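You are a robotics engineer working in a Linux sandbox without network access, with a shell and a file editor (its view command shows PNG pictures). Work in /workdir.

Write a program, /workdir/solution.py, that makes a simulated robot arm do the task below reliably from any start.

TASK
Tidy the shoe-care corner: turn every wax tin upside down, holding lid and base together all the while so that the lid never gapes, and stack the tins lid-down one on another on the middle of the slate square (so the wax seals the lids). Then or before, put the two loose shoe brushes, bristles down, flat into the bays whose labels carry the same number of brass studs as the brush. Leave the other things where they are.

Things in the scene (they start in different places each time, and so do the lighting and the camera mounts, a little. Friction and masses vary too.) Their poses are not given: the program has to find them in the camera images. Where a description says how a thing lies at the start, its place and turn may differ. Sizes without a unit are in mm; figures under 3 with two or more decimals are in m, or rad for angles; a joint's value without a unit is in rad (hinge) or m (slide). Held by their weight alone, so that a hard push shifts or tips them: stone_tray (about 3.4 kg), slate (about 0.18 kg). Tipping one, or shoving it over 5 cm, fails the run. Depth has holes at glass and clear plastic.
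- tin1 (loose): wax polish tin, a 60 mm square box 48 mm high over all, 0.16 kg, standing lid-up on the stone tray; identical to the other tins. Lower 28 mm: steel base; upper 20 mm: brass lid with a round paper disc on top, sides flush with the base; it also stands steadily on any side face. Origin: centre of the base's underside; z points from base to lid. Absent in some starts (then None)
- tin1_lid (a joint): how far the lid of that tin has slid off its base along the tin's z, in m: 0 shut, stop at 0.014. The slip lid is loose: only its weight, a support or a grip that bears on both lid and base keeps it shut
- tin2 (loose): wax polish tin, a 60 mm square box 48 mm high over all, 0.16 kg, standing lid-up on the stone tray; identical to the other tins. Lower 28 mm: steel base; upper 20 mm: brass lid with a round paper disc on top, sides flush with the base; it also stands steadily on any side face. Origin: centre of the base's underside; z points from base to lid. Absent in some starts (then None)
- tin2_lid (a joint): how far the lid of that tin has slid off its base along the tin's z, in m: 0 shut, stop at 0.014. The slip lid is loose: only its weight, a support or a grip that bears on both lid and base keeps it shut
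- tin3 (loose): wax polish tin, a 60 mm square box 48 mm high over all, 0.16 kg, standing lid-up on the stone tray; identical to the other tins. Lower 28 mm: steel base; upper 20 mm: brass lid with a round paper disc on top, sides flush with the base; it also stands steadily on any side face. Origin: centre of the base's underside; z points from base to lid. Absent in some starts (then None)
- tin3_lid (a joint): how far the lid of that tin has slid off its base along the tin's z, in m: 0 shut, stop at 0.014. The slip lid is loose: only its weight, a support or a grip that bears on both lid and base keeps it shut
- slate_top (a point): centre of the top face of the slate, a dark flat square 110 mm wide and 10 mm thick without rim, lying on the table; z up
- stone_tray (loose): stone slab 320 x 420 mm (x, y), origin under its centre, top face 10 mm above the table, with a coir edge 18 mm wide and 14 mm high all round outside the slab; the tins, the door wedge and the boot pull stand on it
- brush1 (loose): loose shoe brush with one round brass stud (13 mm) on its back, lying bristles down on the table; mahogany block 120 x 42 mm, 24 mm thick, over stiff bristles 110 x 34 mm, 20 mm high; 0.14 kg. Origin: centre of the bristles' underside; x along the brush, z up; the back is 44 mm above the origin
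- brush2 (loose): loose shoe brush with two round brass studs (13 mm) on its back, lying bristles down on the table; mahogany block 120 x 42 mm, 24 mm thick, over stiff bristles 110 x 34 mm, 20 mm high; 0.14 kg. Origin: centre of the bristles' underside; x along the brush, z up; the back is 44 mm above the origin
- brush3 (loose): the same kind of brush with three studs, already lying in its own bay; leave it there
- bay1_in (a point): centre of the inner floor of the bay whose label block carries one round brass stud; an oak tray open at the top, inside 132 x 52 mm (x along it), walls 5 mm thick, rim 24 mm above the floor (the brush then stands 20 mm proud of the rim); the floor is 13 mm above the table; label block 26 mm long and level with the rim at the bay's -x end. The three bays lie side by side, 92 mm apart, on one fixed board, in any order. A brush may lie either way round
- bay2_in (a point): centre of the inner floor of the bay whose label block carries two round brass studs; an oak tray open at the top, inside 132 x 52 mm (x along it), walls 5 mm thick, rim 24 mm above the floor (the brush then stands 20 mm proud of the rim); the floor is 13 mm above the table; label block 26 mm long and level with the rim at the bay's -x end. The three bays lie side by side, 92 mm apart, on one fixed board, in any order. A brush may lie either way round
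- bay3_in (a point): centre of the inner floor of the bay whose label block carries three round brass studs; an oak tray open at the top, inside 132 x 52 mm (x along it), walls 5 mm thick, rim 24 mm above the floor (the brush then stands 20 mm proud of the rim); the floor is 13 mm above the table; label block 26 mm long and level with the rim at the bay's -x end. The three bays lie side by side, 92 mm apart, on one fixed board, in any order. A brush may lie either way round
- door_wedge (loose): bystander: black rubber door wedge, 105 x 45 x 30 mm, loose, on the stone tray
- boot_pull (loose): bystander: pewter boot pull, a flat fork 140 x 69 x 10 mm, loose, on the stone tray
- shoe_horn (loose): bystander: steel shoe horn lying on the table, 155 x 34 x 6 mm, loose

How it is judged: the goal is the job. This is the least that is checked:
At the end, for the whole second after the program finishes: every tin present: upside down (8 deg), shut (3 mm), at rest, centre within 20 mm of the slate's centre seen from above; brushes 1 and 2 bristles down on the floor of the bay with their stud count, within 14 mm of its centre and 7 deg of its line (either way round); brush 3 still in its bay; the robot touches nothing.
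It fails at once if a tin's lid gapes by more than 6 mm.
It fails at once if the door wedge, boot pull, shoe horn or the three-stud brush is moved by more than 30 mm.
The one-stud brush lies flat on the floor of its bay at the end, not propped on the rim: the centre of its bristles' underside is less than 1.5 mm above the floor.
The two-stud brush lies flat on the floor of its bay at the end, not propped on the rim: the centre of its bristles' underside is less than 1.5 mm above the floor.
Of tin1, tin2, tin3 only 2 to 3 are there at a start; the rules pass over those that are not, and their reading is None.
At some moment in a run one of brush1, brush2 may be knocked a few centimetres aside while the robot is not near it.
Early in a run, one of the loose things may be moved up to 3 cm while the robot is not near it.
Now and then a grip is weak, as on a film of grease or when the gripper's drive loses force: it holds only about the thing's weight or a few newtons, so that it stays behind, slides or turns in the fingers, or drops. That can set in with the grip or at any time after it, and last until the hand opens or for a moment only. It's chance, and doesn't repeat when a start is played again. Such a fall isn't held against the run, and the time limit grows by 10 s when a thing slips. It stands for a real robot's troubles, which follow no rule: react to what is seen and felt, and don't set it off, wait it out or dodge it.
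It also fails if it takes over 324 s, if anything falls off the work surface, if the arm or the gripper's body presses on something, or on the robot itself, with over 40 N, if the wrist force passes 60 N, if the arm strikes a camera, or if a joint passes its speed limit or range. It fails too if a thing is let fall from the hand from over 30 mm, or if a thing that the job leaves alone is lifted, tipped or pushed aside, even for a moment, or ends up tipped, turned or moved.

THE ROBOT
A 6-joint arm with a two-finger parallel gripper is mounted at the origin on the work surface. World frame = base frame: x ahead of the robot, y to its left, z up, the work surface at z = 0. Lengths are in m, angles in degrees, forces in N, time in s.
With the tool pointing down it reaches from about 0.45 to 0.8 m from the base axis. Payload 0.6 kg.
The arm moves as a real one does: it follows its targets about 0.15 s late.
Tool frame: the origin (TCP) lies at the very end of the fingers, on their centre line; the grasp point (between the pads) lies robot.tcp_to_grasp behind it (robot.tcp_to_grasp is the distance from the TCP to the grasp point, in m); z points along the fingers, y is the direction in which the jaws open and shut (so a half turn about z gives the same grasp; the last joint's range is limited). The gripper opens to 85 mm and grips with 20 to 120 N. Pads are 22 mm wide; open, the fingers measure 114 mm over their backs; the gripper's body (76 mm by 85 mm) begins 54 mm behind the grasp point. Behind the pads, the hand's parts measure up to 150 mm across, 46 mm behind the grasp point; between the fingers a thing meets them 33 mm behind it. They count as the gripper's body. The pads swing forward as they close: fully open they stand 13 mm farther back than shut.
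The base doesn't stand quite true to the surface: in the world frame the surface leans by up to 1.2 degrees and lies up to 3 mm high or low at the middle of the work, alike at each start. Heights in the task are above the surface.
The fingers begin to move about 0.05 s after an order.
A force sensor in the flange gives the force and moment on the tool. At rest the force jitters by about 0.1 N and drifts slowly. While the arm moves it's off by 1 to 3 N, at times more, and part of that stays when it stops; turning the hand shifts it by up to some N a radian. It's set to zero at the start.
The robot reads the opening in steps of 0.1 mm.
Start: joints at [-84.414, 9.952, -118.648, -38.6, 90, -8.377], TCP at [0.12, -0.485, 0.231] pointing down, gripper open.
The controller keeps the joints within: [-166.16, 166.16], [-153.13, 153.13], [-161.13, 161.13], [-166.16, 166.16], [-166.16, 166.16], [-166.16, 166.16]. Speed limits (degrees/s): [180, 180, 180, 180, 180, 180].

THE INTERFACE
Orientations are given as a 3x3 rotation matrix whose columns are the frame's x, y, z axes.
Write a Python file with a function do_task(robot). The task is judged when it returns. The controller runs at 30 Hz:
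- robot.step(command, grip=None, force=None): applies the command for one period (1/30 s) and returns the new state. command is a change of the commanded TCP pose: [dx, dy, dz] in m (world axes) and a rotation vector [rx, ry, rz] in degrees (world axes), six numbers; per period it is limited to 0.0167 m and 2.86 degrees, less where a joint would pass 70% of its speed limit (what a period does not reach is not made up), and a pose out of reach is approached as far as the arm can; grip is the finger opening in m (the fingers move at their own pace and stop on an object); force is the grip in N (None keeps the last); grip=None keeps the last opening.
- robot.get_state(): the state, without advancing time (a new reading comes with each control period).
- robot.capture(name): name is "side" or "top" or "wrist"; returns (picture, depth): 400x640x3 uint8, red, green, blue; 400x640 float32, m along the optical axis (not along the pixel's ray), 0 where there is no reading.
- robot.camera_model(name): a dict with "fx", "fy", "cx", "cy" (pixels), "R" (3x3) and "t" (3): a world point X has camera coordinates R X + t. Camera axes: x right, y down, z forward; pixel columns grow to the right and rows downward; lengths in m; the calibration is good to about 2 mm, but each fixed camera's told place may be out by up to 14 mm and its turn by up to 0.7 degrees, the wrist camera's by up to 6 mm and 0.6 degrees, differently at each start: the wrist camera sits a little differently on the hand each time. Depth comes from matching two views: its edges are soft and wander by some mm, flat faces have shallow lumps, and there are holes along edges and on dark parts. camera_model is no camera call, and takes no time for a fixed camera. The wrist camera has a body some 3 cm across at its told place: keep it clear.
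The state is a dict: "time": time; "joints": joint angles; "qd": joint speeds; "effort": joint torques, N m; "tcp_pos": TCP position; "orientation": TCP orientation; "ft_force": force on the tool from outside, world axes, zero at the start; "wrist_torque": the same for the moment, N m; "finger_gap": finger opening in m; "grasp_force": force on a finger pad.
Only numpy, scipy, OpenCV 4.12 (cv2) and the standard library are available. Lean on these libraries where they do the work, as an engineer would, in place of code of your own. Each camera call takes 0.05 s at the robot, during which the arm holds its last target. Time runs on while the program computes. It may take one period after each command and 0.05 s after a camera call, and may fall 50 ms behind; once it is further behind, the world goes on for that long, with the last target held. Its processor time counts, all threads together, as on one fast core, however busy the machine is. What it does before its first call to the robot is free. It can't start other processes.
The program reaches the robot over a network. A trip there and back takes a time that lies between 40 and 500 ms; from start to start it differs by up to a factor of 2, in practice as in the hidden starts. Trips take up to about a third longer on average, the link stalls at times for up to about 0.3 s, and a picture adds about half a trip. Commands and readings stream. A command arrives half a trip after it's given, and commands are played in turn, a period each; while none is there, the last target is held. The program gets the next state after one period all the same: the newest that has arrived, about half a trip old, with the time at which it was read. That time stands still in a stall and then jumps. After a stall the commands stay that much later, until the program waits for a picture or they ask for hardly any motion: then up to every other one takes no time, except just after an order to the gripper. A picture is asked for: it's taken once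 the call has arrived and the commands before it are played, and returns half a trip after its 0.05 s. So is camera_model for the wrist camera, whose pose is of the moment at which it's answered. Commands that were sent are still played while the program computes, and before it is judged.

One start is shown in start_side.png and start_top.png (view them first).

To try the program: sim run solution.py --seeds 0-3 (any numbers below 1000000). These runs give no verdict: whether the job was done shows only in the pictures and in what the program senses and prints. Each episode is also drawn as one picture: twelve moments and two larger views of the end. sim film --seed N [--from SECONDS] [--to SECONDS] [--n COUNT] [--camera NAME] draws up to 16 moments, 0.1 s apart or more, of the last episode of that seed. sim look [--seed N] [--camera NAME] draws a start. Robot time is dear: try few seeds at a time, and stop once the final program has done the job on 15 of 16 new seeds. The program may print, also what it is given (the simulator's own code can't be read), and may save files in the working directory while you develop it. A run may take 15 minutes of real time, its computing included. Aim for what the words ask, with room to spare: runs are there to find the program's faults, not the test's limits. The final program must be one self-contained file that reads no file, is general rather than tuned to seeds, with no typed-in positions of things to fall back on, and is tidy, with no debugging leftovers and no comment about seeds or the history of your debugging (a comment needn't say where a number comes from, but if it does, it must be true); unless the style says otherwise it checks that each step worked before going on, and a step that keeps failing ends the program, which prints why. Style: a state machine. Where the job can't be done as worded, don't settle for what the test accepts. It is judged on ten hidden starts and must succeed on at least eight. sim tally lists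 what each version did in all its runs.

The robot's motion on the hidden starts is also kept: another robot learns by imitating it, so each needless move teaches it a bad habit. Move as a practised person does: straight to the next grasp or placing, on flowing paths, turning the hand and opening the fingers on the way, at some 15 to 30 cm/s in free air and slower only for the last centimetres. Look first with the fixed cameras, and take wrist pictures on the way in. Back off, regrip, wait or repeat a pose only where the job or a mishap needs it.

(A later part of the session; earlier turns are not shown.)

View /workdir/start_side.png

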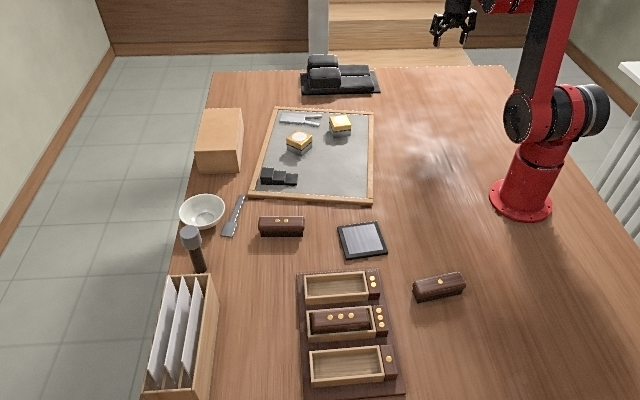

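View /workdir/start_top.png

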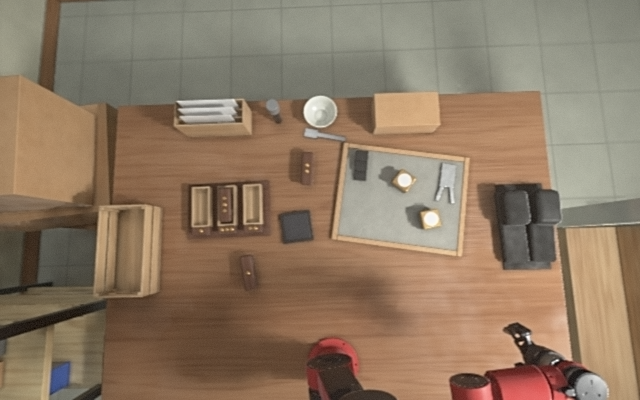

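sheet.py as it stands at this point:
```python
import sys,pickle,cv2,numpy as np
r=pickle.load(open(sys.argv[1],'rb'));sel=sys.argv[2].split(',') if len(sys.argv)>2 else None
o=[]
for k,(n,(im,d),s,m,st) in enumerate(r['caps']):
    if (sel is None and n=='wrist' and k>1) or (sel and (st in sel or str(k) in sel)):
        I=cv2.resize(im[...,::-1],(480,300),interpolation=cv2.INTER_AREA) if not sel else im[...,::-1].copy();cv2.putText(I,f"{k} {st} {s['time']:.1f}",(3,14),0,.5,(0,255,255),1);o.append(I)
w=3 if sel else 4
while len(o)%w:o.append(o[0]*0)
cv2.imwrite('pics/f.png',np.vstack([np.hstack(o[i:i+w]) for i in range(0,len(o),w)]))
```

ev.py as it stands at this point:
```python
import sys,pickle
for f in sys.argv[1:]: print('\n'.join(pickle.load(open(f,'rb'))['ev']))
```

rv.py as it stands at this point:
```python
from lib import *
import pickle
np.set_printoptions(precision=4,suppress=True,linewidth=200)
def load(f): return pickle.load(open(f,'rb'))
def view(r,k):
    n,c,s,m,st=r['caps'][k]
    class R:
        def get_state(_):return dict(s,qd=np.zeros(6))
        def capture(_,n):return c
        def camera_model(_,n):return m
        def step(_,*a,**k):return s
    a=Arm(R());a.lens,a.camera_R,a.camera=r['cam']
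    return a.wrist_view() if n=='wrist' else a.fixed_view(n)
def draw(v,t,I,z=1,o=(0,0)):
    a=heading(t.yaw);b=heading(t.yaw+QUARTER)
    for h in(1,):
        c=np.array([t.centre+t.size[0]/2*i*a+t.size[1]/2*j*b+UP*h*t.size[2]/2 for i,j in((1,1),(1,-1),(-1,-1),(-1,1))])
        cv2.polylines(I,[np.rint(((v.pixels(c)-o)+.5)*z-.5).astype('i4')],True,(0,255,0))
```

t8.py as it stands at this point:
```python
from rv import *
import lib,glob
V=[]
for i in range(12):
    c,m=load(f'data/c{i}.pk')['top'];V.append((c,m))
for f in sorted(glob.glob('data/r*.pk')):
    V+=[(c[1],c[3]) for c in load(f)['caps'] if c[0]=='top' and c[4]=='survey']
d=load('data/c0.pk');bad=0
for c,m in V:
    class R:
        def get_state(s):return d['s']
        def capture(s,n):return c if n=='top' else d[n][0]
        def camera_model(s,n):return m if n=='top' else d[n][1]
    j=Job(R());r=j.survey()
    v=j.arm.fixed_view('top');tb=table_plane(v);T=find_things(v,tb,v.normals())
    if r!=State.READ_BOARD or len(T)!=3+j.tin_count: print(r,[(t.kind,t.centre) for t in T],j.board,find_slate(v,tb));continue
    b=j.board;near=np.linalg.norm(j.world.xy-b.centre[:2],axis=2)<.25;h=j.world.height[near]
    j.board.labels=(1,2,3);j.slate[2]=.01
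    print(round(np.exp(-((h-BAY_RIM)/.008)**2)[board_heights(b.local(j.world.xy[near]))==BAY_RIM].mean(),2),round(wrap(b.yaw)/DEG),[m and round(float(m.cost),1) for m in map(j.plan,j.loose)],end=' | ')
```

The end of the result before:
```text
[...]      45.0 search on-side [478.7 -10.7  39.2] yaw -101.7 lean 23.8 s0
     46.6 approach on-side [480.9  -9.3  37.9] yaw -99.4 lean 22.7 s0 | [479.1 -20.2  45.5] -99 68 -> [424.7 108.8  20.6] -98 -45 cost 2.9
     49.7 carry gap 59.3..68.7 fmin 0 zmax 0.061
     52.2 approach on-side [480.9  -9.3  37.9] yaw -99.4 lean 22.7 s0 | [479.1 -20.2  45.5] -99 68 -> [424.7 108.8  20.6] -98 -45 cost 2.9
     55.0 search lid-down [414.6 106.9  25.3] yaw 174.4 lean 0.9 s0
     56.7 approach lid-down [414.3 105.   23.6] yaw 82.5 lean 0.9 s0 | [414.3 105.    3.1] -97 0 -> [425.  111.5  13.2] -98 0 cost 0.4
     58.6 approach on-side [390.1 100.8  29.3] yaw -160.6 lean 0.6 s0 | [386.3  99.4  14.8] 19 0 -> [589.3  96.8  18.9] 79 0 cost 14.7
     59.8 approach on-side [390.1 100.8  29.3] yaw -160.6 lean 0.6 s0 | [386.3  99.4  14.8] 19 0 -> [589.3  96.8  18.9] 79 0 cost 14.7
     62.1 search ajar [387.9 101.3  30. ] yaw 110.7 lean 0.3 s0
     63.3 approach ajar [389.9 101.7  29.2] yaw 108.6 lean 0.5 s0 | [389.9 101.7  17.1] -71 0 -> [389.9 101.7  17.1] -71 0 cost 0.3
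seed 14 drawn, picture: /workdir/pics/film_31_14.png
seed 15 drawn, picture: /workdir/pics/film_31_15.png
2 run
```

```bash
cd /workdir; python3 - <<'E'
import pickle
r=pickle.load(open('data/r15771960.pk','rb'));print([(k,c[4],round(c[2]['time'],1)) for k,c in enumerate(r['caps'])])
for st,p,s in r['log']:
    if 49.5<s['time']<52.5 or s['time']>65.8: print(st,round(s['time'],2),(s['tcp_pos']*1000).round(),round(p[4]*57.3),round(s['finger_gap']*1e3,1),round(s['grasp_force']),s['ft_force'].round(1))
E
python3 sheet.py data/r15771960.pk 11,12,14,15,16,17,18,19,20,21,22,23,24,25,26; python3 ev.py data/r15715540.pk | tail -14
```

View /workdir/pics/f.png

```text
[(0, 'survey', 0.1), (1, 'survey', 0.2), (2, 'read_board', 5.0), (3, 'approach', 6.3), (4, 'check_hold', 9.7), (5, 'search', 11.3), (6, 'approach', 12.2), (7, 'check_hold', 15.1), (8, 'verify', 17.8), (9, 'approach', 19.5), (10, 'check_hold', 23.4), (11, 'verify', 26.2), (12, 'find_slate', 28.3), (13, 'approach', 30.2), (14, 'approach', 32.4), (15, 'check_hold', 36.0), (16, 'approach', 40.0), (17, 'approach', 45.0), (18, 'search', 46.6), (19, 'approach', 48.3), (20, 'approach', 54.9), (21, 'approach', 55.0), (22, 'search', 56.7), (23, 'approach', 58.0), (24, 'approach', 59.8), (25, 'approach', 62.1), (26, 'search', 63.3), (27, 'approach', 65.1)]
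grasp 49.52 [472.   1.  39.] 68 80.5 0 [ 0.3 -1.9 -1.6]
grasp 49.54 [472.   0.  39.] 68 77.2 0 [ 1.1 -2.2 -0.2]
grasp 49.58 [472.   0.  39.] 68 71.7 0 [ 0.2 -1.3 -1.4]
grasp 49.62 [472.   0.  39.] 68 67.0 0 [ 0.2 -1.  -2.1]
grasp 49.65 [472.   0.  39.] 68 62.2 0 [ 0.5 -1.  -2.2]
grasp 49.67 [473.   0.  40.] 68 59.3 58 [ 1.1 -3.5  0.5]
carry 49.72 [473.   0.  40.] 68 59.3 56 [-0.2 -0.7  0.2]
carry 49.75 [473.   0.  40.] 68 59.3 56 [ 0.3 -0.7  0.1]
carry 49.78 [473.   0.  40.] 68 59.3 56 [ 0.  -0.3  0.3]
carry 49.82 [473.   0.  40.] 68 59.3 56 [ 0.1 -0.3  0.2]
carry 49.85 [473.   0.  40.] 68 59.3 56 [ 0.3 -0.4  0.6]
carry 49.88 [473.  -0.  40.] 68 59.3 56 [ 0.2 -0.2  0.6]
carry 49.92 [473.  -0.  40.] 68 59.3 56 [ 0.5 -0.3  0.5]
carry 49.95 [473.  -0.  40.] 68 59.3 56 [ 0.7 -0.2  0.7]
carry 49.98 [473.  -0.  39.] 68 59.3 56 [ 0.6 -0.3  0.9]
carry 50.01 [473.  -0.  40.] 68 59.3 56 [ 1.3 -0.1  0.4]
carry 50.05 [472.  -0.  40.] 68 59.3 56 [ 1.3 -0.1 -0.6]
carry 50.08 [472.  -0.  40.] 68 59.3 56 [ 1.6 -0.7 -1.1]
carry 50.12 [471.  -0.  40.] 67 59.3 56 [ 0.7 -1.3 -2.5]
carry 50.15 [470.  -0.  41.] 67 59.3 56 [ 0.5 -1.6 -3.8]
carry 50.18 [469.  -1.  42.] 67 59.3 56 [-0.2 -1.8 -4.5]
carry 50.22 [469.  -0.  44.] 66 59.3 56 [-0.6 -1.6 -4.9]
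carry 50.24 [470.  -0.  45.] 65 59.3 56 [-0.2 -1.1 -4.5]
carry 50.28 [470.   0.  48.] 64 59.3 56 [-0.3 -1.8 -4.9]
carry 50.31 [470.   1.  50.] 62 59.3 56 [ 0.9 -1.8 -4.9]
carry 50.34 [470.   2.  53.] 60 59.3 56 [ 0.3 -1.9 -5.2]
carry 50.38 [470.   3.  55.] 58 59.3 56 [ 0.3 -2.4 -5.9]
carry 50.42 [469.   5.  56.] 56 59.3 56 [ 0.4 -2.1 -4.4]
carry 50.45 [469.   6.  58.] 54 59.3 56 [ 1.5 -0.9 -4.3]
carry 50.48 [468.   8.  59.] 51 59.3 56 [ 1.2 -1.6 -3.6]
carry 50.51 [467.  10.  59.] 49 59.3 56 [ 0.6 -1.6 -4. ]
carry 50.55 [466.  12.  60.] 47 59.3 56 [ 2.2 -0.8 -4. ]
carry 50.58 [465.  15.  60.] 44 59.3 56 [ 2.  -2.  -3.2]
carry 50.62 [464.  17.  60.] 42 59.3 56 [ 1.6 -1.5 -3.8]
carry 50.65 [463.  20.  61.] 40 59.3 56 [ 1.1 -2.6 -3.4]
carry 50.67 [463.  22.  61.] 37 59.3 56 [-0.2 -2.3 -2.4]
carry 50.72 [462.  25.  61.] 35 59.3 55 [ 0.2 -1.2 -2.4]
carry 50.75 [461.  27.  61.] 32 59.3 55 [ 0.7 -0.7 -2. ]
carry 50.78 [461.  30.  60.] 30 59.3 55 [ 0.5 -0.8 -2.9]
carry 50.82 [460.  33.  60.] 28 59.3 55 [ 1.  -0.5 -3.4]
carry 50.85 [459.  36.  60.] 25 59.3 55 [ 1.9 -1.1 -2.5]
carry 50.88 [459.  38.  60.] 23 59.3 55 [ 1.7 -1.6 -1. ]
carry 50.92 [457.  41.  60.] 20 59.3 55 [ 1.  -1.  -1.7]
carry 50.94 [457.  43.  60.] 18 59.3 55 [ 0.2  0.4 -0.9]
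carry 50.98 [456.  46.  60.] 16 59.3 56 [ 0.5 -0.6 -2.3]
carry 51.01 [455.  49.  60.] 13 59.3 55 [ 1.4 -0.7 -3.1]
carry 51.05 [454.  52.  59.] 11 59.3 55 [-0.1 -0.9 -2.6]
carry 51.08 [453.  54.  59.] 8 59.3 55 [-0.1 -1.8 -3.4]
carry 51.11 [452.  57.  59.] 6 59.3 55 [-0.1 -1.6 -3.1]
carry 51.15 [451.  60.  59.] 4 59.3 55 [ 0.1 -1.3 -1.6]
carry 51.18 [450.  63.  59.] 1 59.3 55 [ 1.1 -1.5 -2. ]
carry 51.22 [449.  65.  59.] -1 59.3 55 [ 0.5 -4.3  2.1]
carry 51.24 [449.  66.  59.] -4 59.3 55 [ 0.6 -4.5  4.1]
carry 51.28 [449.  69.  59.] -6 59.3 56 [ 1.5 -6.6  6.3]
carry 51.32 [448.  71.  59.] -8 59.3 56 [ 1.  -6.4  7.1]
carry 51.35 [447.  75.  59.] -11 59.3 56 [ 2.  -3.7  2.3]
carry 51.38 [446.  78.  58.] -13 59.3 56 [2.4 1.4 0.1]
carry 51.41 [443.  82.  56.] -16 59.3 56 [0.6 0.7 0.3]
carry 51.45 [441.  84.  55.] -18 59.3 56 [-0.2 -1.2  1.1]
carry 51.48 [440.  87.  55.] -20 59.3 56 [ 0.2 -1.1  2.1]
carry 51.52 [439.  90.  54.] -23 59.3 56 [ 0.7 -1.9  1.6]
carry 51.55 [438.  93.  54.] -25 59.3 56 [ 0.  -0.6  1.5]
carry 51.58 [437.  95.  53.] -28 59.3 56 [ 0.4 -1.   0.9]
carry 51.62 [435.  98.  52.] -30 59.3 56 [-0.3 -1.1  0.9]
carry 51.65 [434. 101.  51.] -32 59.3 56 [ 0.6 -1.   0.4]
carry 51.68 [432. 103.  49.] -35 59.3 56 [ 0.6 -1.2  0.7]
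carry 51.72 [431. 106.  48.] -37 59.3 56 [ 0.9 -1.2  1.8]
carry 51.74 [430. 108.  47.] -39 59.3 56 [ 1.3 -1.   0.5]
carry 51.78 [429. 110.  45.] -41 59.3 57 [ -1.  -14.   12.1]
carry 51.82 [430. 110.  44.] -42 59.3 57 [ -0.1 -22.2  16.1]
carry 51.85 [431. 110.  43.] -43 59.3 58 [  1.5 -31.1  24.4]
carry 51.88 [432. 111.  43.] -44 59.3 58 [  3.3 -35.2  24.7]
carry 51.92 [433. 112.  43.] -45 59.3 52 [  4.8 -38.1  29.4]
carry 51.95 [434. 113.  43.] -45 59.3 48 [  6.  -38.8  32.8]
carry 51.98 [434. 113.  43.] -45 59.3 45 [  6.7 -38.1  33.2]
carry 52.02 [435. 115.  43.] -45 59.3 43 [  8.3 -39.5  34.6]
carry 52.04 [435. 115.  43.] -45 59.3 43 [  6.6 -41.3  35.7]
carry 52.08 [435. 115.  43.] -51 59.3 43 [  6.  -43.3  36.7]
carry 52.11 [435. 115.  43.] -51 59.3 44 [  4.9 -46.8  39.5]
carry 52.15 [428. 121.  37.] -51 64.0 0 [ 3.2 -3.7  1.3]
carry 52.18 [420. 128.  32.] -51 68.7 0 [-6.5  3.  -5.2]
approach 52.21 [419. 129.  32.] -51 72.1 0 [-4.3  0.8 -1.7]
approach 52.25 [423. 128.  33.] -51 77.7 0 [ 0.6 -4.1  1.1]
approach 52.27 [425. 129.  34.] -51 81.0 0 [ 1.9 -2.9  3.8]
approach 52.32 [425. 130.  35.] -51 84.7 0 [ 0.8 -1.2  3.2]
approach 52.34 [424. 130.  35.] -51 84.9 0 [ 0.1 -1.9  2.2]
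approach 52.38 [424. 131.  34.] -51 85.0 0 [ 0.  -2.   2.3]
approach 52.42 [424. 131.  34.] -51 85.0 0 [-0.2 -1.4  2.4]
approach 52.45 [423. 131.  35.] -51 85.0 0 [ 0.2 -1.1  2.1]
approach 52.48 [423. 131.  35.] -51 85.0 0 [-0.1 -0.8  2. ]
grasp 65.83 [382. 114.  33.] 0 85.0 0 [-0.2  0.4  0.9]
grasp 65.86 [382. 114.  29.] 0 85.0 0 [-0.9  0.4 -0.5]
grasp 65.88 [382. 114.  27.] 0 85.0 0 [-1.3  0.1  0.2]
grasp 65.92 [382. 114.  23.] 0 85.0 0 [-1.4  1.2  0. ]
grasp 65.96 [382. 114.  20.] 0 85.0 0 [-0.9 -0.   0.1]
grasp 65.98 [382. 114.  18.] 0 85.0 0 [-0.8 -0.   0. ]
grasp 66.03 [382. 114.  16.] 0 85.0 0 [-0.7  0.8  0.6]
grasp 66.05 [382. 114.  14.] 0 85.0 0 [ 0.  -0.1  0.4]
grasp 66.09 [382. 114.  12.] 0 85.0 0 [-0.   0.3  0.7]
grasp 66.12 [382. 114.  10.] 0 85.0 0 [-0.3  0.9  1. ]
grasp 66.16 [382. 114.   9.] 0 85.0 0 [-0.2  0.7  0.3]
grasp 66.19 [382. 114.   7.] 0 85.0 0 [-0.4  0.2 -0. ]
grasp 66.22 [382. 114.   6.] 0 85.0 0 [-1.   0.   0.2]
grasp 66.25 [382. 114.   6.] 0 85.0 0 [-0.4 -0.2  0.2]
grasp 66.28 [382. 114.   5.] 0 85.0 0 [-0.2  0.3  0. ]
grasp 66.33 [382. 114.   5.] 0 84.4 0 [0.  0.1 0.2]
grasp 66.36 [382. 114.   5.] 0 80.5 0 [-0.3  0.4  0.6]
grasp 66.39 [382. 114.   5.] 0 76.1 0 [-0.5  0.1  0.5]
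grasp 66.42 [382. 114.   5.] 0 72.8 0 [-0.3  0.3  0.3]
grasp 66.46 [382. 114.   5.] 0 67.0 0 [-0.5  0.1  0.3]
grasp 66.49 [382. 114.   5.] 0 62.2 0 [-0.5  0.1  0.7]
grasp 66.52 [382. 114.   5.] 0 58.6 0 [-0.6 -0.1  0.5]
grasp 66.56 [382. 114.   5.] 0 52.4 0 [-0.3  0.2  0.6]
 56.7 approach lid-up [ 611. -260.   37.] yaw 115.2 lean 1.1 s0 | [ 614.  -258.6   29.9] 25 45 -> [ 605.6 -264.6   39.7] 40 -45 cost 3.7
 59.0 approach lid-up [ 611.7 -258.6   35. ] yaw 25.5 lean 0.8 s0 | [ 616.3 -256.4   29.9] 26 55 -> [ 607.  -260.8   35.9] 26 -35 cost 2.4
 61.1 grasp gap 59.3 f 61 err [-0.1 -0.4  0.5]
 62.5 carry gap 59.3..59.3 fmin 61 zmax 0.062
 64.5 check_hold d [0. 0.] turn 0.0
 64.7 set_down dz [ 0.8 -0.4  1.8] F 9.5
 66.0 approach on-side [ 612.8 -258.6   42.3] yaw 25.5 lean 1.5 s0 | [ 626.5 -252.    48.9] 26 55 -> [475.5 172.6 115.7] 15 -35 cost 2.0
 68.4 grasp gap 59.3 f 61 err [-0.1 -0.3  0.5]
 69.7 carry gap 59.3..59.3 fmin 61 zmax 0.142
 72.2 check_hold d [0. 0.] turn 0.0
 72.4 set_down dz [0.4 0.  0.1] F 9.5
 73.8 verify lid-down [471.5 170.8 130.4] yaw 15.1 lean 1.6 s0 off [ 2.4 -0.2 -0.5]
 75.0 choose 
 75.0 final_check
```

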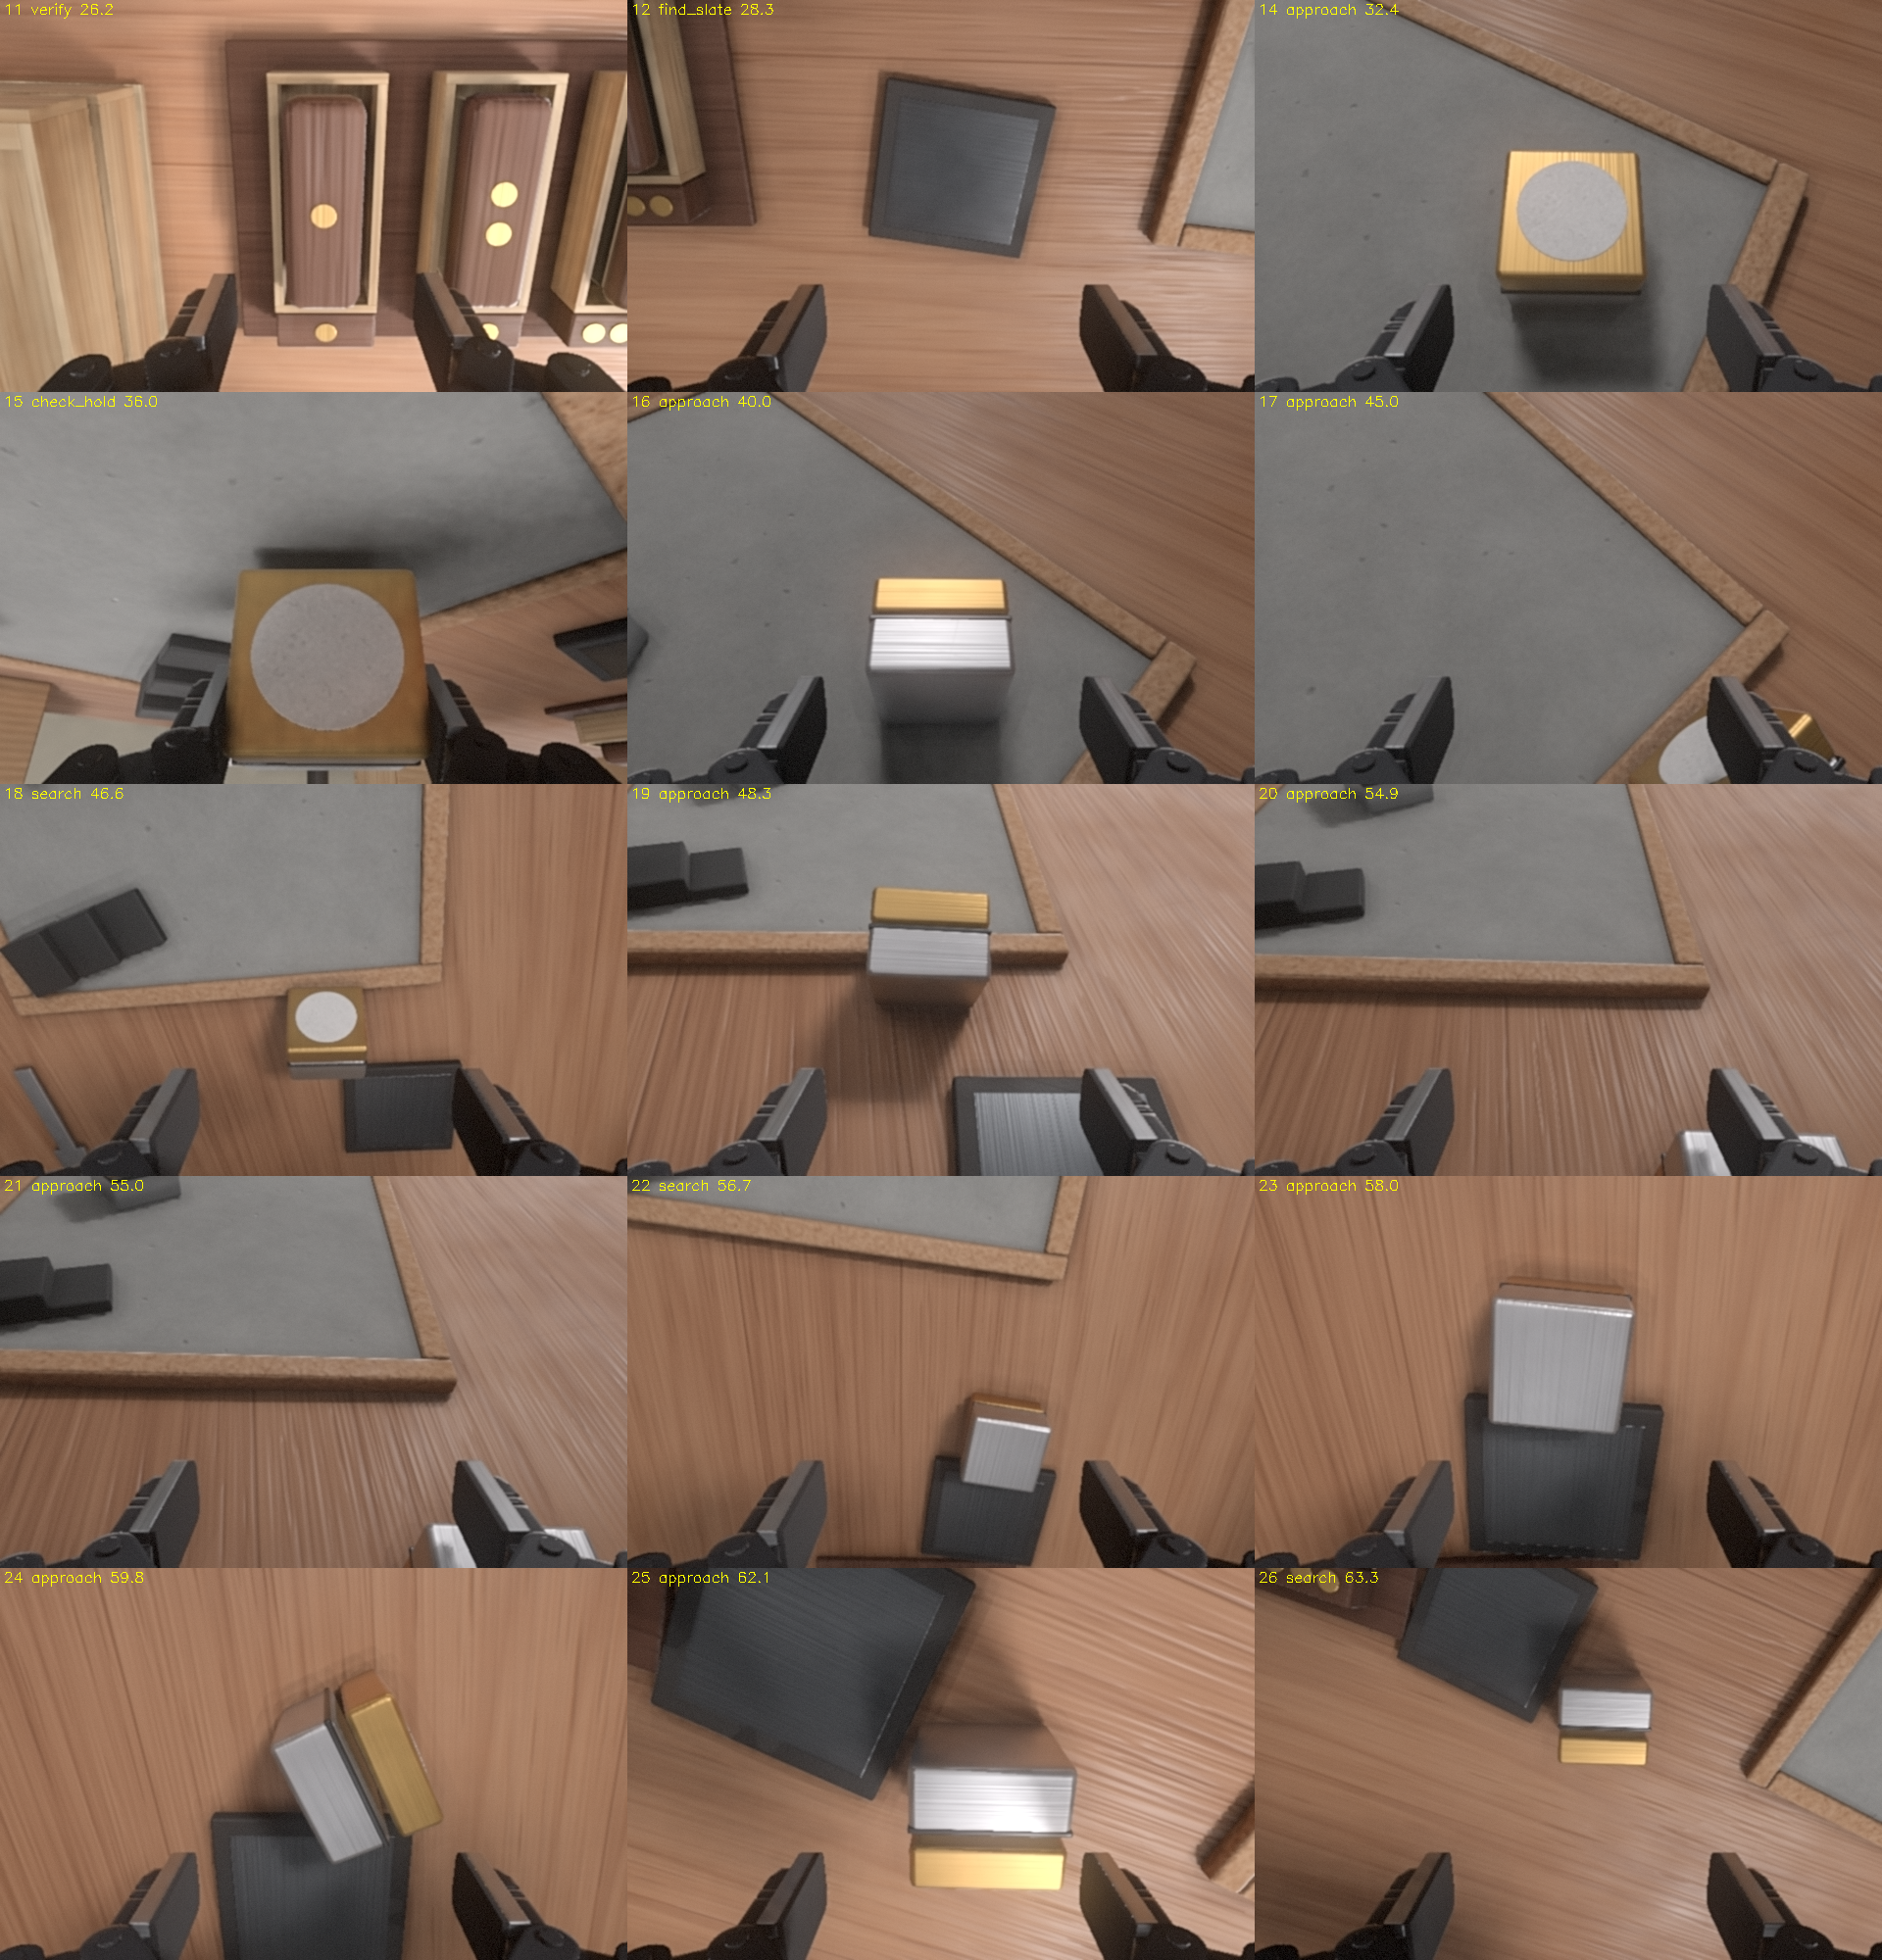

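```bash
cd /workdir; cat > replay.py <<'E'
from rv import *
import lib,sys
def replay(f,hook):
    r=load(f);L=iter(r['log']);Cp=iter(r['caps']);d=load('data/c0.pk')
    class R:
        s=r['caps'][0][2];m=None
        def get_state(_):return _.s
        def step(_,*a,**k):_.s=next(L)[2];return _.s
        def capture(_,n):c=next(Cp);_.s=c[2];_.m=c[3];return c[1]
        def camera_model(_,n):return _.m
    j=Job(R())
    def cal(): j.arm.robot.capture('wrist');j.arm.lens,j.arm.camera_R,j.arm.camera=r['cam']
    j.arm.calibrate_wrist=cal;hook(j)
    try:j.run()
    except (StopIteration,Failure) as e:print('end',e)
def explain(j):
    t=j.thing;o=j.obstacles(t);print('hand',j.arm.pose[3:]/DEG,t.centre)
    pl=resting_places(o,t,'on-side',j.slate);print(len(pl),[(round(wrap(p.yaw)/DEG),round(float(c),1)) for p,c in pl[:14]])
    for g,p,_,rk in pick_options(t,True):
        print(np.round(p[3:]/DEG),o.clearance([shifted(p,back=b) for b in(0,.05,.11)],.085,at_work=True),round(solve_arm(shifted(p,back=.11)[None])[1][0]/DEG),'place',o.clearance([shifted(g.pose(t.centre+[0,0,.006],p[3],-QUARTER),back=b) for b in(0,.05,.11)],.085,at_work=True))
    i,k=j.world.cells(t.centre);print((o.height[i-14:i+15:2,k-14:k+15:2]*1000).round().astype(int))
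if __name__=='__main__':
    def hook(j):
        rt=j.retry
        def r2(s,w):
            if 'another' in w: explain(j);raise Failure('x')
            return rt(s,w)
        j.retry=r2
    for f in sys.argv[1:]:replay(f,hook)
E
python3 replay.py data/r15715540.pk data/r15771960.pk
```

```text
hand [-73.8431  45.    ] [ 0.611 -0.26   0.037]
83 [(-140, 1.0), (-125, 0.0), (-110, 0.0), (-95, 0.0), (-80, 1.0), (-65, 1.3), (-20, 4.1), (-5, 1.5), (10, 1.0), (25, 0.0), (40, 0.0), (55, 0.0), (70, 0.0), (85, 1.0)]
[115.  55.] [-1. -1. -1.] -15 place [0.0517 0.0906 0.1217]
[-155.   55.] [-1. -1. -1.] -15 place [0.0516 0.0913 0.1388]
[-65.  55.] [-0.0489 -0.0014  0.0414] 17 place [ 0.0511  0.0913 -1.    ]
[25. 55.] [0.0152 0.0568 0.0943] 20 place [0.041  0.0428 0.0826]
[115.  45.] [-1. -1. -1.] -15 place [0.0166 0.0668 0.1053]
[-155.   45.] [ 0.0363 -1.     -1.    ] -15 place [0.0417 0.0772 0.118 ]
[-65.  45.] [0.0153 0.0578 0.0952] 30 place [ 0.0266 -1.     -1.    ]
[25. 45.] [0.0377 0.0729 0.1147] 30 place [ 0.033 -1.    -1.   ]
[[12 13 13 12 13 12 12 12 12 12 12 11 11 12 11]
 [12 12 13 12 12 12 12 12 11 13 12 12 11 11 12]
 [12 13 13 12 12 12 11 12 11 11 13 12 12 11 11]
 [12 12 12 12 12 12 11 11 11 11 11 11 11 12 12]
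 [12 12 11 12 11 10 11 11 11 11 11 11 12 11 11]
 [12 10 11 11 11 11 11 11 11 11 11 11 11 11 11]
 [10 11 11 11 11 11 11 11 11 11 11 11 11 11 12]
 [10 11 11 11 11 11 11 11 11 11 11 11 11 11 11]
 [12 11 11 11 11 11 11 11 11 11 11 11 11 11 11]
 [11 12 11 12 11 11 11 11 11 11 11 11 10 11 11]
 [12 12 11 11 11 11 11 11 11 11 11 12 11 11 11]
 [12 12 10 11 11 10 11 11 11 11 11 11 11 12 11]
 [11 13 12 11 11 11 11 12 11 11 10 11 11  9 10]
 [11 12 12 12 12 12 11 11 11 11 11 11 10 11 10]
 [11 11 12 11 11 11 11 11 11 11 10 11 11 10 11]]
end x
9.8 s: the brush slipped out of the hand
hand [-65.9108  45.    ] [ 0.4745 -0.1274  0.0345]
74 [(-156, 1.0), (-141, 0.0), (-126, 0.0), (-111, 0.0), (-96, 0.0), (-81, 0.0), (-66, 1.0), (39, 0.0), (54, 0.0), (69, 0.0), (84, 0.0), (99, 0.0), (114, 1.5), (-156, 1.5)]
[114.  55.] [-1. -1. -1.] -1 place [0.0491 0.0849 0.1373]
[-156.   55.] [ 0.0228 -1.     -1.    ] 2 place [ 0.0451  0.0849 -1.    ]
[-66.  55.] [-1. -1. -1.] 4 place [0.0334 0.0623 0.111 ]
[24. 55.] [-1. -1. -1.] -4 place [0.0375 0.0829 0.1299]
[114.  45.] [ 0.0365  0.0552 -1.    ] 4 place [-1.      0.0763  0.1197]
[-156.   45.] [0.0278 0.0667 0.094 ] 8 place [-1. -1. -1.]
[-66.  45.] [-1.      0.0679  0.1126] 11 place [0.0138 0.0369 0.0814]
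[24. 45.] [-1. -1. -1.] -1 place [0.0311 0.0555 0.1017]
[[11 11 11 11 11 10 10 11 11 11 12 11 11 11 10]
 [10 10 10 11 10 10 11 10 11 11 11 11 11 11 11]
 [11 10 11 11 11 11 10 11 10 10 10 12 12 11 12]
 [10 10 10 10 11  9  7  7 10 10 11 11 12 12 11]
 [10 10 10 11 10 10 10 10 10 10 10 11 11 11 12]
 [11 10 10  9 10 10 10 10 10 10 10 11 12 11 12]
 [11 12 10 10 10 10 10 10 10 10 10 12 12 11 11]
 [ 7  8 15  0 10 10 10 10 10 10 10 10 11 11 12]
 [10 10 16 10 10 10 10 10 10 10 10 10 12 11 12]
 [11  8 12 21 10 10 10 10 10 10 10 10 10 12 11]
 [10 10 12 15 10 10 10 10 10 10 10 11 11 12 14]
 [10 11 10 15 10 10 10 10 10 11 11 12 11 11 16]
 [11 11  7 10 15 10 12 11 12 11 11 12 11 12 11]
 [10 11 12 11 11 10 11 12 12 11 11 11 12 11 13]
 [11 11 11 11 11 11 11 12 11 11 12 11 11 11 15]]
end x
```

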